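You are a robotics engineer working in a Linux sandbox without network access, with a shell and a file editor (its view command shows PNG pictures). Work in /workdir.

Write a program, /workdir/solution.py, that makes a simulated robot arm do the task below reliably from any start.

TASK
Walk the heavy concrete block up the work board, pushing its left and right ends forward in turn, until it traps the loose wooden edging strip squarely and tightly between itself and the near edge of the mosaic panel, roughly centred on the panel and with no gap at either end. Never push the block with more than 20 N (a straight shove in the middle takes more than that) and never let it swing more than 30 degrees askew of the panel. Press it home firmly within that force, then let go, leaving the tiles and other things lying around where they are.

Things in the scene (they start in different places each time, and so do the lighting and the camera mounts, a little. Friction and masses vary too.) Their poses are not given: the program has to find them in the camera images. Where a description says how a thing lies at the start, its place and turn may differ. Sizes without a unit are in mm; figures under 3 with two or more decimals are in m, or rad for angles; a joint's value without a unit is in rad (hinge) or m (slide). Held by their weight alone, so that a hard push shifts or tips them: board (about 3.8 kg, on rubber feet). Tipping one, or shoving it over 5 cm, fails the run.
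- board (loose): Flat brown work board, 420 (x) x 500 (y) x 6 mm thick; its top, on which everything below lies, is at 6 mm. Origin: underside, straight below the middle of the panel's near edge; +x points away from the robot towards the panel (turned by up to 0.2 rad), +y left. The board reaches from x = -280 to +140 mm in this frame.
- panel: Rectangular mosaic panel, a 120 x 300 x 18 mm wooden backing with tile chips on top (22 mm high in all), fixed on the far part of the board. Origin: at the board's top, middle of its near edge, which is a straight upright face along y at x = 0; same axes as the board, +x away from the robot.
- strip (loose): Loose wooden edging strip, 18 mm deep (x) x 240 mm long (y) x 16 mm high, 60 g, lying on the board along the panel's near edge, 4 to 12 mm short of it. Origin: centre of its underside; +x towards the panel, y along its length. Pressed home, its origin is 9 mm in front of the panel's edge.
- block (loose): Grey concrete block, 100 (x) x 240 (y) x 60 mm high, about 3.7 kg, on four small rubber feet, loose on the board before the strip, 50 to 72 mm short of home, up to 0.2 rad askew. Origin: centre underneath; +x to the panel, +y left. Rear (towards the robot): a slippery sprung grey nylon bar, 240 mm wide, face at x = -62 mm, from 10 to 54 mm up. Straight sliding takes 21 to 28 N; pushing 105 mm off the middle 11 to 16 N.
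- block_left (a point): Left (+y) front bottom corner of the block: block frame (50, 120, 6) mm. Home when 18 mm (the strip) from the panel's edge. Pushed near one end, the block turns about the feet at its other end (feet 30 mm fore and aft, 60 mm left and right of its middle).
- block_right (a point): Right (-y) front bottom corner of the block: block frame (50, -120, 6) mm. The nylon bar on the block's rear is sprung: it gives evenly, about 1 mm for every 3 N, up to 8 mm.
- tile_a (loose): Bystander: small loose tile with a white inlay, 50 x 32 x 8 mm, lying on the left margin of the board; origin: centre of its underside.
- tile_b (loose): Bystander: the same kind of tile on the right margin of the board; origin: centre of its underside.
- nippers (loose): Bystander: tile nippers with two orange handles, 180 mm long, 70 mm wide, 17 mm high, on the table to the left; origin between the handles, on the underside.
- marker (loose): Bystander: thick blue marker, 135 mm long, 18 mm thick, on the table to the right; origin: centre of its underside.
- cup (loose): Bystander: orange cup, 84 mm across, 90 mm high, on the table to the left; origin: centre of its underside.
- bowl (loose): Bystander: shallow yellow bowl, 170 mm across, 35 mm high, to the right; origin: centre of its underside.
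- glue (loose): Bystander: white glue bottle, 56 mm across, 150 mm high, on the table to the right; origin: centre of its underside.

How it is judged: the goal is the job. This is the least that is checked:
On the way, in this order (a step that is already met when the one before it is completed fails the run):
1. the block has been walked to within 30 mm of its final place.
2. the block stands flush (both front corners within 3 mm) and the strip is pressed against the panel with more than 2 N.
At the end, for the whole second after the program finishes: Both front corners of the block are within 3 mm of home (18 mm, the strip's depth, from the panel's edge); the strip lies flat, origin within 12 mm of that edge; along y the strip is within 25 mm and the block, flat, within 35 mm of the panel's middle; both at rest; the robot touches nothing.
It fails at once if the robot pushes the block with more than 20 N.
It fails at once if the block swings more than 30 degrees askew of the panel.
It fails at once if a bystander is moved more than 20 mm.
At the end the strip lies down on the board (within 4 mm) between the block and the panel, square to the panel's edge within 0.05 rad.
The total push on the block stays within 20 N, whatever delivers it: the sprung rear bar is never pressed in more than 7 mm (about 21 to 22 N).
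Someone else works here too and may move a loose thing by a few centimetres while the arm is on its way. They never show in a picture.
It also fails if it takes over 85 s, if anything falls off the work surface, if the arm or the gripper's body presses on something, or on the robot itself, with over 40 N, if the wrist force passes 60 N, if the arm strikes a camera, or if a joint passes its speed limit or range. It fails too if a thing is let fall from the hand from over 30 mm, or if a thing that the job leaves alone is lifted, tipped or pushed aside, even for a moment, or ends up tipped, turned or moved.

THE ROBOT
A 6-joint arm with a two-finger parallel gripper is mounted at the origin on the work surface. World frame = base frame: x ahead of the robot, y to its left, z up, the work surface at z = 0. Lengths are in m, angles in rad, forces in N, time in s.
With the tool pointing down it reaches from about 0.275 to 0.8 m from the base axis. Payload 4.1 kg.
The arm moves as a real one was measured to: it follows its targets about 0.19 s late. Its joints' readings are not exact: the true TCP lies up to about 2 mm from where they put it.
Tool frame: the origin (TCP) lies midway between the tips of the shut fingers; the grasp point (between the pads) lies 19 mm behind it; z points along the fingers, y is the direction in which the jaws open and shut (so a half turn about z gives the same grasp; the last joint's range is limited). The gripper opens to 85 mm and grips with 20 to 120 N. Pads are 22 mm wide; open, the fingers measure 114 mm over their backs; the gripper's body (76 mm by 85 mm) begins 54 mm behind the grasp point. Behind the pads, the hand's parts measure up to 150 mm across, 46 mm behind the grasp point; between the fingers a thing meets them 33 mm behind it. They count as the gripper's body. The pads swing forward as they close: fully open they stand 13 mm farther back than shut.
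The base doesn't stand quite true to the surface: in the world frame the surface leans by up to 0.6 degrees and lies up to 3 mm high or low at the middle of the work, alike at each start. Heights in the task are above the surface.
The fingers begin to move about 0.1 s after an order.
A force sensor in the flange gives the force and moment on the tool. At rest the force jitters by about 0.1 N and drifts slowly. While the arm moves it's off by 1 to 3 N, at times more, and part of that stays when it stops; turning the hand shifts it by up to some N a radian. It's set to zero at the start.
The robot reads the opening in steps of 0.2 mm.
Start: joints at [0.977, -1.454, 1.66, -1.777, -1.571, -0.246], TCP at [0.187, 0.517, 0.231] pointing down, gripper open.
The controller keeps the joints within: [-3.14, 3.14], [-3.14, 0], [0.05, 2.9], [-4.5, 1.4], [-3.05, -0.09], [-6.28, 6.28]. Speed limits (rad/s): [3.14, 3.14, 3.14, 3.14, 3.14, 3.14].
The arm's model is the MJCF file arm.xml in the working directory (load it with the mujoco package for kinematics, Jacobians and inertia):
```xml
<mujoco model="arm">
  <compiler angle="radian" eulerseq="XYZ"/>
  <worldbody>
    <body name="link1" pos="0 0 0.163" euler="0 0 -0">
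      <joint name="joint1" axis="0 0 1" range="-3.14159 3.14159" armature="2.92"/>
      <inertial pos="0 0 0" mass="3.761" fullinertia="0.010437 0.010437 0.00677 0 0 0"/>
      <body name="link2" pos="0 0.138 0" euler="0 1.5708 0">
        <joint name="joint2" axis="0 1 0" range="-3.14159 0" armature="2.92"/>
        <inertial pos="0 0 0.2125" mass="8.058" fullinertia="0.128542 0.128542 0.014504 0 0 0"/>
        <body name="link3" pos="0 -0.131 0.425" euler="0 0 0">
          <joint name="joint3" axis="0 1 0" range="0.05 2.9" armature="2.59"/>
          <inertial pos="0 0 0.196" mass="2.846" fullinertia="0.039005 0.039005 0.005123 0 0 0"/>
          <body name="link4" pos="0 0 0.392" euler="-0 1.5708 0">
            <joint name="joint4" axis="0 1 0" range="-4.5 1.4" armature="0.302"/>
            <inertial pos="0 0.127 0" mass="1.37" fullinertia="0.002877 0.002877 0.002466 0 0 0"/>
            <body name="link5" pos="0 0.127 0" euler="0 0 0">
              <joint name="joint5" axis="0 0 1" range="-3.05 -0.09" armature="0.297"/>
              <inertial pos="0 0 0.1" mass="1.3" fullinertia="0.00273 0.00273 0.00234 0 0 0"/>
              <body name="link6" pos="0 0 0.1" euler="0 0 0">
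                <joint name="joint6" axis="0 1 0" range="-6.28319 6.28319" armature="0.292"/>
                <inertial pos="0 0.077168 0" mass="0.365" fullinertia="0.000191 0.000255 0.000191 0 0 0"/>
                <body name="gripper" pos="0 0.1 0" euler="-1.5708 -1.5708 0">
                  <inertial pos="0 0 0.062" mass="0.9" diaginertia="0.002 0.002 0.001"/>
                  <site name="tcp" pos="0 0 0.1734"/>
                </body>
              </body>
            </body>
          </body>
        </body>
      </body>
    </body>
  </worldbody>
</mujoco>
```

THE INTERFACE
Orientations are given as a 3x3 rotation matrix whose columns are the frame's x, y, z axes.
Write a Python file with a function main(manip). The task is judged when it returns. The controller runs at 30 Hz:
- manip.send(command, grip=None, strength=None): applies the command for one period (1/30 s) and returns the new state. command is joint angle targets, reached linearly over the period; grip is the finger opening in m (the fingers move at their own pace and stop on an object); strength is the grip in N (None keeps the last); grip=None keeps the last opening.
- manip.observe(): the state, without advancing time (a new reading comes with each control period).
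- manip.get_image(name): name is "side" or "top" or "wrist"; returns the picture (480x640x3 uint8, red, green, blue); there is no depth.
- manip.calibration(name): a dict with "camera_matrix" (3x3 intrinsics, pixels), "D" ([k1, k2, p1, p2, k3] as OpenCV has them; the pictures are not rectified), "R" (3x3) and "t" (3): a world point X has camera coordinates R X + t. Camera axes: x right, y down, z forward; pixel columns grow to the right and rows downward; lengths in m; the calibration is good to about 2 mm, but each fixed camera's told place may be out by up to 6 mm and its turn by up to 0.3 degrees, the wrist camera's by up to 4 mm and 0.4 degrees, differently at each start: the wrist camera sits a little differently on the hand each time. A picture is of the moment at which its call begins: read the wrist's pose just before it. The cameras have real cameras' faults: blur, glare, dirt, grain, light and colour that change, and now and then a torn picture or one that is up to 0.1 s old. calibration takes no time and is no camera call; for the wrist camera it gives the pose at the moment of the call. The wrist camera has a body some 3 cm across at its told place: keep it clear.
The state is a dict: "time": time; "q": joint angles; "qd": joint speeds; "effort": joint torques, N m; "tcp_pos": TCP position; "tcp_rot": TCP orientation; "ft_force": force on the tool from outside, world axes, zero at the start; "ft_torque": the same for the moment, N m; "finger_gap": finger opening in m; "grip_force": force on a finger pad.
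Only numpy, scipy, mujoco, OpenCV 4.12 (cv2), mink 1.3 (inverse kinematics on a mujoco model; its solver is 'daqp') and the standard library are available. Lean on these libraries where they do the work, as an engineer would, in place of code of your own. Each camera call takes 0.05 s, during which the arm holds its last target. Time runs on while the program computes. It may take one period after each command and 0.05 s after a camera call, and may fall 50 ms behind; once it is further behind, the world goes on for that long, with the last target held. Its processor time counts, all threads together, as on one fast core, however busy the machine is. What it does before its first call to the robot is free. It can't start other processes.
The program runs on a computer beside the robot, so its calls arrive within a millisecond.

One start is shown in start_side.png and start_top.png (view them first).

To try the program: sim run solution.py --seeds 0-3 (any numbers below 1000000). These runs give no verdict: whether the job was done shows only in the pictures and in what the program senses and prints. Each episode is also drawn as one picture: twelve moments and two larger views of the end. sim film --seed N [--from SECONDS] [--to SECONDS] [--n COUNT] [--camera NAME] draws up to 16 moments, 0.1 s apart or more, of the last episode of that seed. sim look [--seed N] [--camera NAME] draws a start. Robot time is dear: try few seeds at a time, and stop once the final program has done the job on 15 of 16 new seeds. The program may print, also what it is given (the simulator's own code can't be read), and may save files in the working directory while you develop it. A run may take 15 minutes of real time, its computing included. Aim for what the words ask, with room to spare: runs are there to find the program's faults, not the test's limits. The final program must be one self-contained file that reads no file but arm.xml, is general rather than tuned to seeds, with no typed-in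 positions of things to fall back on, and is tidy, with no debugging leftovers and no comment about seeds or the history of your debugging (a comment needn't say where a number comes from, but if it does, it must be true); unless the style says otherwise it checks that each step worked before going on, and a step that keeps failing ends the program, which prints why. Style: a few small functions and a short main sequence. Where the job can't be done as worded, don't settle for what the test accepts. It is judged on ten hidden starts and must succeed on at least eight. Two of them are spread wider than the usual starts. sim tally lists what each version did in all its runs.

View /workdir/start_side.png

View /workdir/start_top.png

```bash
cd /workdir; ls -la; sim --help; nproc; python -c "import matplotlib; print(1)"
```

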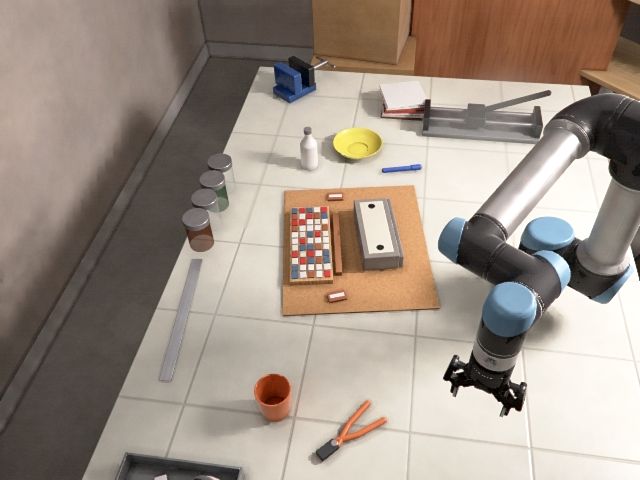

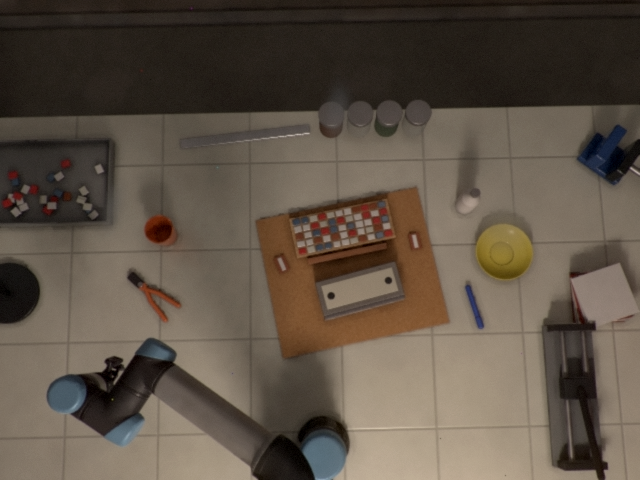

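```text
total 780
drwxr-xr-x  3 agent agent   4096 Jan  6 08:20 .
drwxr-xr-x 23 root  root    4096 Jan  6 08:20 ..
-rw-r--r--  1 agent agent   1908 Jan  1  1970 arm.xml
drwxr-xr-x  2 agent agent   4096 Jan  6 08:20 pics
-rw-r--r--  1 agent agent 395628 Jan  1  1970 start_side.png
-rw-r--r--  1 agent agent 383068 Jan  1  1970 start_top.png
usage: sim [-h] {run,look,film,tally} ...

positional arguments:
  {run,look,film,tally}

options:
  -h, --help            show this help message and exit
4
Traceback (most recent call last):
  File "<string>", line 1, in <module>
    import matplotlib; print(1)
    ^^^^^^^^^^^^^^^^^
ModuleNotFoundError: No module named 'matplotlib'
```

```bash
cd /workdir; sim run --help; sim look --help; sim film --help; ls pics; sim tally
cat > probe.py <<'E'
import numpy as np, cv2
def main(m):
    np.set_printoptions(precision=4,suppress=True)
    s=m.observe(); print(s)
    for n in ['side','top','wrist']:
        print(n,m.calibration(n)); cv2.imwrite(f'p_{n}.png',m.get_image(n)[...,::-1])
E
sim run probe.py --seeds 0
```

```text
usage: sim run [-h] [--seeds SEEDS] [--film] program

positional arguments:
  program

options:
  -h, --help     show this help message and exit
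  --seeds SEEDS
  --film
usage: sim look [-h] [--seed SEED] [--camera CAMERA]

options:
  -h, --help       show this help message and exit
  --seed SEED
  --camera CAMERA
usage: sim film [-h] [--seed SEED] [--from START] [--to STOP] [--n N]
                [--camera CAMERA]

options:
  -h, --help       show this help message and exit
  --seed SEED
  --from START
  --to STOP
  --n N
  --camera CAMERA
no runs yet
seed 0: ran (1.45 s)
  peaks (forces smoothed over 0.04 s; joint_speed as a share of its limit): {'wrist_N': 0.02, 'joint_speed': 0.0}
  printed:
    {'time': 0.0, 'q': array([ 0.9769, -1.4535,  1.66  , -1.7773, -1.5708, -0.2461]), 'qd': array([ 0.0008, -0.0008, -0.002 , -0.0011, -0.0016, -0.0001]), 'effort': array([  0.2374, -27.702 , -22.7002,  -2.5546,   0.0198,   0.009 ]), 'tcp_pos': array([0.1874, 0.5171, 0.2313]), 'tcp_rot': array([[ 0.3408,  0.9401, -0.    ],
           [ 0.9401, -0.3408, -0.    ],
           [-0.    ,  0.    , -1.    ]]), 'ft_force': array([0., 0., 0.]), 'ft_torque': array([-0.0001, -0.0012,  0.0007]), 'grip_force': 0.0, 'finger_gap': 0.08547}
    side {'camera_matrix': array([[600.9,   0. , 331.6],
           [  0. , 600.9, 251.7],
           [  0. ,   0. ,   1. ]]), 'D': array([0.0297, 0.    , 0.    , 0.    , 0.    ]), 'R': array([[-0.9847, -0.174 ,  0.0096],
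           [-0.1342,  0.7218, -0.679 ],
           [ 0.1112, -0.6699, -0.7341]]), 't': array([0.5325, 0.106 , 1.6353])}
    top {'camera_matrix': array([[608.4   ,   0.    , 325.6333],
           [  0.    , 608.4   , 259.5   ],
           [  0.    ,   0.    ,   1.    ]]), 'D': array([-0.0055,  0.    ,  0.    ,  0.    ,  0.    ]), 'R': array([[-0.0073, -0.9999,  0.0088],
           [-0.9868,  0.0058, -0.1617],
           [ 0.1617, -0.0099, -0.9868]]), 't': array([-0.0103,  0.5436,  1.7049])}
    wrist {'camera_matrix': array([[432.4,   0. , 320.5],
           [  0. , 432.2, 239.9],
           [  0. ,   0. ,   1. ]]), 'D': array([-0.028 ,  0.0185,  0.    ,  0.    ,  0.    ]), 'R': array([[ 0.9404, -0.3401, -0.0004],
           [-0.3282, -0.9079,  0.2606],
           [-0.0889, -0.2449, -0.9655]]), 't': array([-0.0047,  0.4969,  0.5197])}
1 run
```

```bash
cd /workdir; for s in 1 2 3 4 5 6; do sim look --seed $s --camera top; done; ls pics; python -c "
import numpy as np
R=np.array([[ 0.9404, -0.3401, -0.0004],[-0.3282, -0.9079,  0.2606],[-0.0889, -0.2449, -0.9655]]);t=np.array([-0.0047,  0.4969,  0.5197])
T=np.array([[ 0.3408,  0.9401, -0.    ],[ 0.9401, -0.3408, -0.    ],[-0.    ,  0.    , -1.    ]])
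print(T.T@(-R.T@t-[0.1874, 0.5171, 0.2313]), T.T@R.T)"
```

View /workdir/p_wrist.png

```text
picture: /workdir/pics/look_1.png
picture: /workdir/pics/look_2.png
picture: /workdir/pics/look_3.png
picture: /workdir/pics/look_4.png
picture: /workdir/pics/look_5.png
picture: /workdir/pics/look_6.png
look_1.png
look_2.png
look_3.png
look_4.png
look_5.png
look_6.png
[ 0.06509918  0.00437849 -0.14097633] [[ 7.6031000e-04 -9.6536735e-01 -2.6052761e-01]
 [ 9.9997612e-01  8.7150000e-04 -1.1297000e-04]
 [ 4.0000000e-04 -2.6060000e-01  9.6550000e-01]]
```

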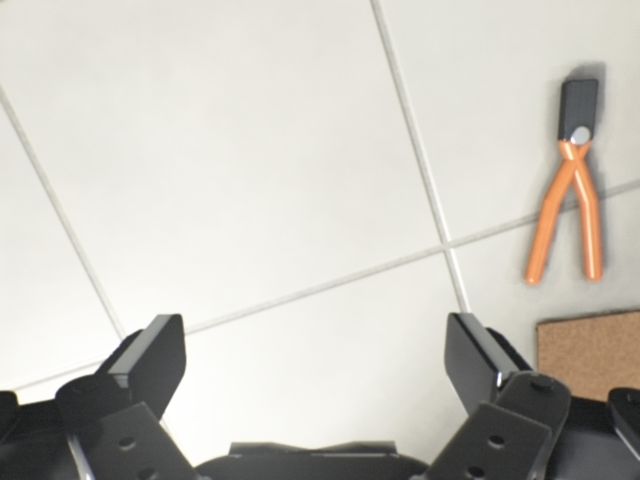

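```bash
cd /workdir; python -c "
import cv2,numpy as np
a=[cv2.imread(f'pics/look_{i}.png') for i in range(1,7)];print(a[0].shape)
cv2.imwrite('m.png',np.vstack([np.hstack(a[:3]),np.hstack(a[3:])]))"
```

View /workdir/m.png

```text
(480, 640, 3)
```

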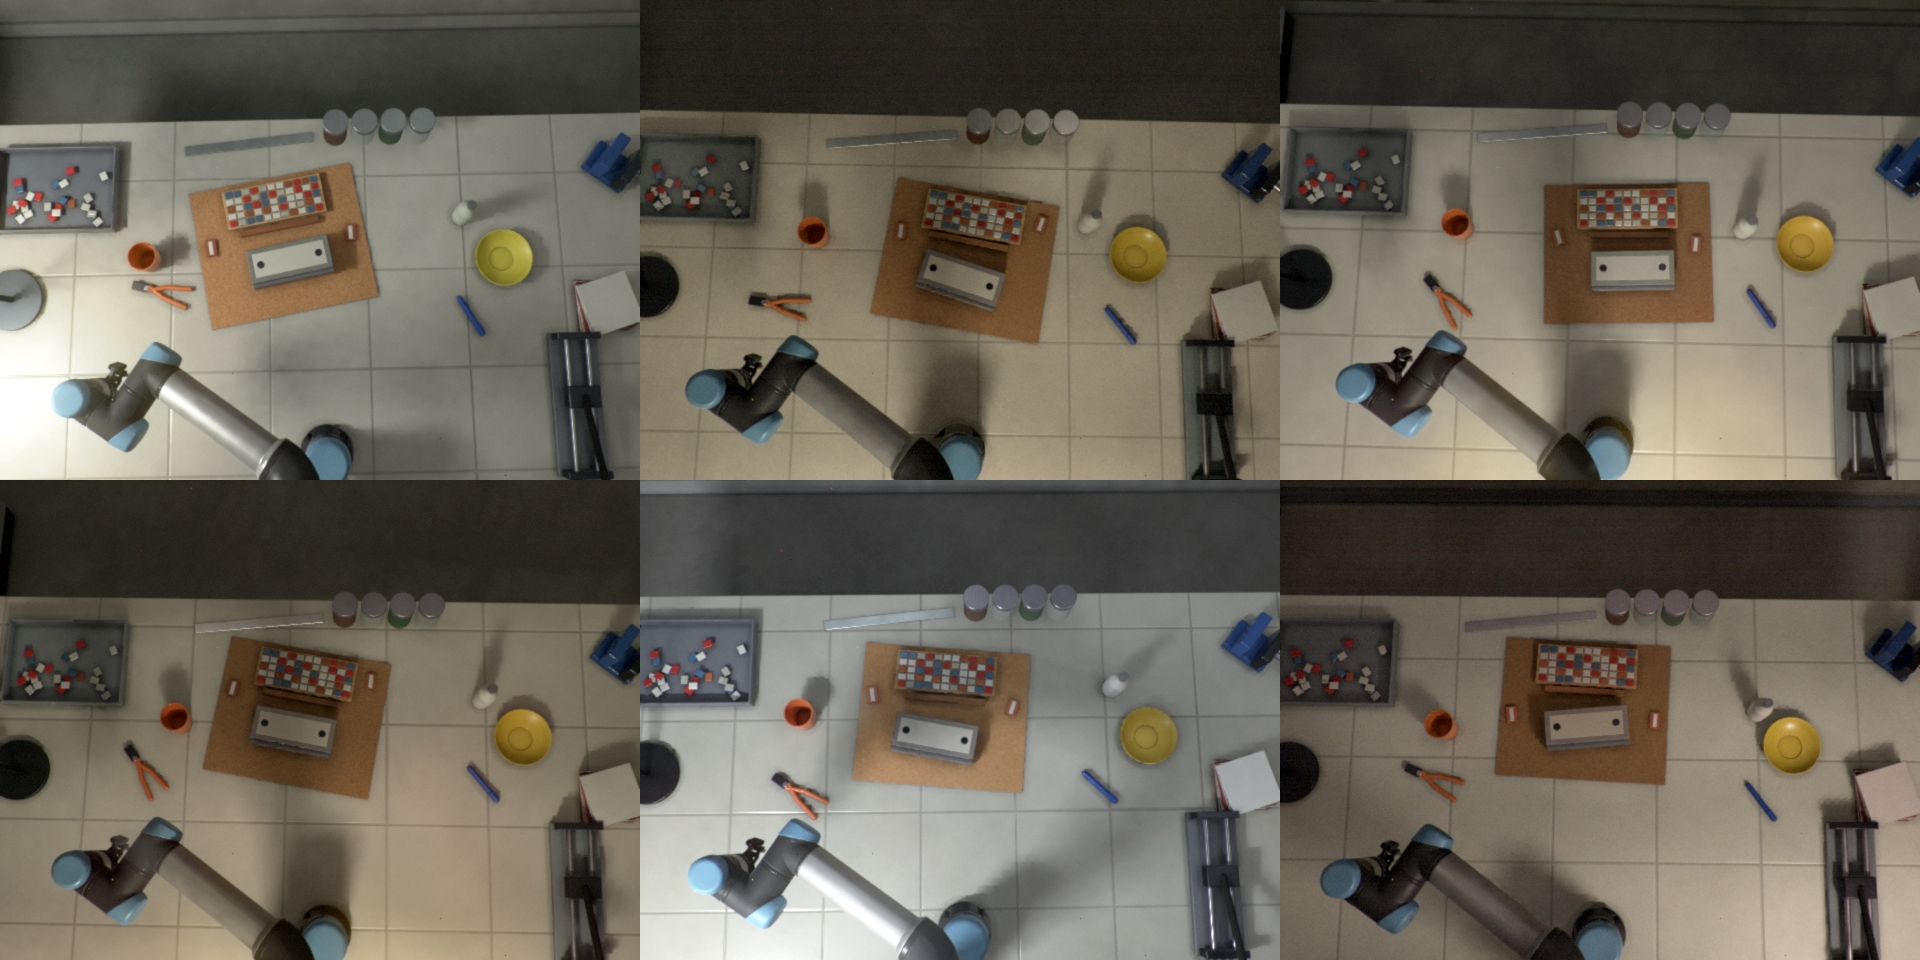

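```bash
cd /workdir; mkdir -p d; cat > base.py <<'E'
import cv2, mujoco, numpy as np
from scipy.spatial.transform import Rotation
DT=1/30
def rot2(a): return np.array([[np.cos(a),-np.sin(a)],[np.sin(a),np.cos(a)]])
def down(yaw):
    c,s=np.cos(yaw),np.sin(yaw)
    return np.array([[c,s,0],[s,-c,0],[0,0,-1.]])
class Arm:
    def __init__(s,m):
        s.m=m; s.model=mujoco.MjModel.from_xml_path('arm.xml'); s.data=mujoco.MjData(s.model)
        st=m.observe(); s.q=np.array(st['q']); s.pos=np.array(st['tcp_pos']); R=st['tcp_rot']; s.yaw=np.arctan2(R[1][0],R[0][0])
    def step(s,pos,yaw):
        J=np.zeros((6,6))
        for _ in range(3):
            s.data.qpos[:]=s.q; mujoco.mj_kinematics(s.model,s.data); mujoco.mj_comPos(s.model,s.data)
            mujoco.mj_jacSite(s.model,s.data,J[:3],J[3:],0)
            e=np.r_[pos-s.data.site_xpos[0],Rotation.from_matrix(down(yaw)@s.data.site_xmat[0].reshape(3,3).T).as_rotvec()]
            s.q=s.q+np.linalg.solve(J,e)
        s.pos,s.yaw=np.array(pos),yaw
        return s.m.send(s.q,grip=0.0,strength=60)
    def move(s,pos,yaw,T):
        p0,y0=s.pos,s.yaw; n=int(T/DT)
        for i in range(1,n+1):
            u=i/n; u=u**3*(10-15*u+6*u*u); s.step(p0+u*(np.array(pos)-p0),y0+u*(yaw-y0))
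    def hold(s,T):
        for _ in range(int(T/DT)): st=s.step(s.pos,s.yaw)
        return st
def unproject(cal,px,z):
    n=cv2.undistortPoints(np.array(px,float).reshape(-1,1,2),np.array(cal['camera_matrix']),np.array(cal['D'])).reshape(-1,2)
    R=np.array(cal['R']); c=-R.T@cal['t']; d=np.c_[n,np.ones(len(n))]@R
    return (c+d*((z-c[2])/d[:,2])[:,None])[:,:2]
E
cat > probe.py <<'E'
import pickle,time,sys
exec(open('base.py').read())
def main(m):
    np.set_printoptions(precision=4,suppress=True)
    out=[]
    def snap(n):
        cal=m.calibration(n); st=m.observe(); im=m.get_image(n); out.append((n,cal,im,st)); return cal,im
    cal,im=snap('top')
    h=cv2.cvtColor(cv2.GaussianBlur(im,(5,5),0),cv2.COLOR_RGB2HSV)
    k=((h[...,0]<20)&(h[...,0]>5)&(h[...,1]>115)&(h[...,2]>40)).astype(np.uint8)
    c=max(cv2.findContours(k,cv2.RETR_EXTERNAL,cv2.CHAIN_APPROX_NONE)[0],key=cv2.contourArea)
    ctr,sz,a=cv2.minAreaRect((unproject(cal,c,.006)*1000).astype(np.float32))
    yaw=np.radians((a+45)%90-45); o=np.array(ctr)/1000+rot2(yaw)@[.07,0]; print(o,yaw,sz)
    A=Arm(m)
    for i,(x,y,z) in enumerate([(-.10,0,.24),(-.11,0,.17),(-.12,0,.12)]):
        A.move([*(o+rot2(yaw)@[x,y]),z],yaw,2.5 if i==0 else 1); st=A.hold(.5); print(st['ft_force'],st['tcp_pos']-A.pos); snap('wrist')
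    snap('side');snap('top')
    pickle.dump((o,yaw,out),open('d/p_%d.pkl'%int(o[0]*1e5),'wb'))
E
sim run probe.py --seeds 1-4; python -c "
import glob,pickle,cv2,numpy as np
r=[np.hstack([x[2] for x in pickle.load(open(f,'rb'))[2][1:4]]) for f in sorted(glob.glob('d/p_*'))]
cv2.imwrite('m.png',np.vstack(r)[...,::-1])"
```

View /workdir/m.png

```text
seed 1: ran (7.6 s)
  peaks (forces smoothed over 0.04 s; joint_speed as a share of its limit): {'wrist_N': 0.62, 'joint_speed': 0.26}
  printed:
    [0.6644 0.1443] 0.18108751391909278 (407.0964050292969, 487.39825439453125)
    [-4.1319  0.3096 -0.2363] [-0.  0.  0.]
    [-3.8186 -0.1438 -0.4139] [0. 0. 0.]
    [-4.0606 -0.2151  0.3847] [0. 0. 0.]
seed 2: ran (7.6 s)
  peaks (forces smoothed over 0.04 s; joint_speed as a share of its limit): {'wrist_N': 0.72, 'joint_speed': 0.34}
  printed:
    [ 0.6276 -0.0251] -0.16181446678154154 (497.9904479980469, 421.85015869140625)
    [-1.4348 -0.9145  0.2841] [-0.  0. -0.]
    [-0.8042 -0.7014  0.818 ] [0. 0. 0.]
    [-1.6909 -0.7482  0.6638] [ 0. -0.  0.]
seed 3: ran (7.6 s)
  peaks (forces smoothed over 0.04 s; joint_speed as a share of its limit): {'wrist_N': 0.76, 'joint_speed': 0.37}
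  printed:
    [ 0.6246 -0.0526] 0.03761791189499344 (413.6019287109375, 491.4698791503906)
    [ 0.0516 -1.5046 -0.6834] [-0.  0. -0.]
    [-0.2202 -2.0643  0.0595] [0. 0. 0.]
    [ 0.5381 -1.1768 -0.6761] [ 0. -0.  0.]
seed 4: ran (7.6 s)
  peaks (forces smoothed over 0.04 s; joint_speed as a share of its limit): {'wrist_N': 0.67, 'joint_speed': 0.27}
  printed:
    [0.6907 0.0761] -0.17099464937515368 (493.27276611328125, 416.82269287109375)
    [0.3229 4.4898 0.1111] [-0.  0.  0.]
    [0.9227 3.6184 0.0247] [0. 0. 0.]
    [ 1.0132  4.1826 -0.1077] [0. 0. 0.]
seed 1 drawn, picture: /workdir/pics/film_5_1.png
seed 2 drawn, picture: /workdir/pics/film_5_2.png
seed 3 drawn, picture: /workdir/pics/film_5_3.png
seed 4 drawn, picture: /workdir/pics/film_5_4.png
4 run
```

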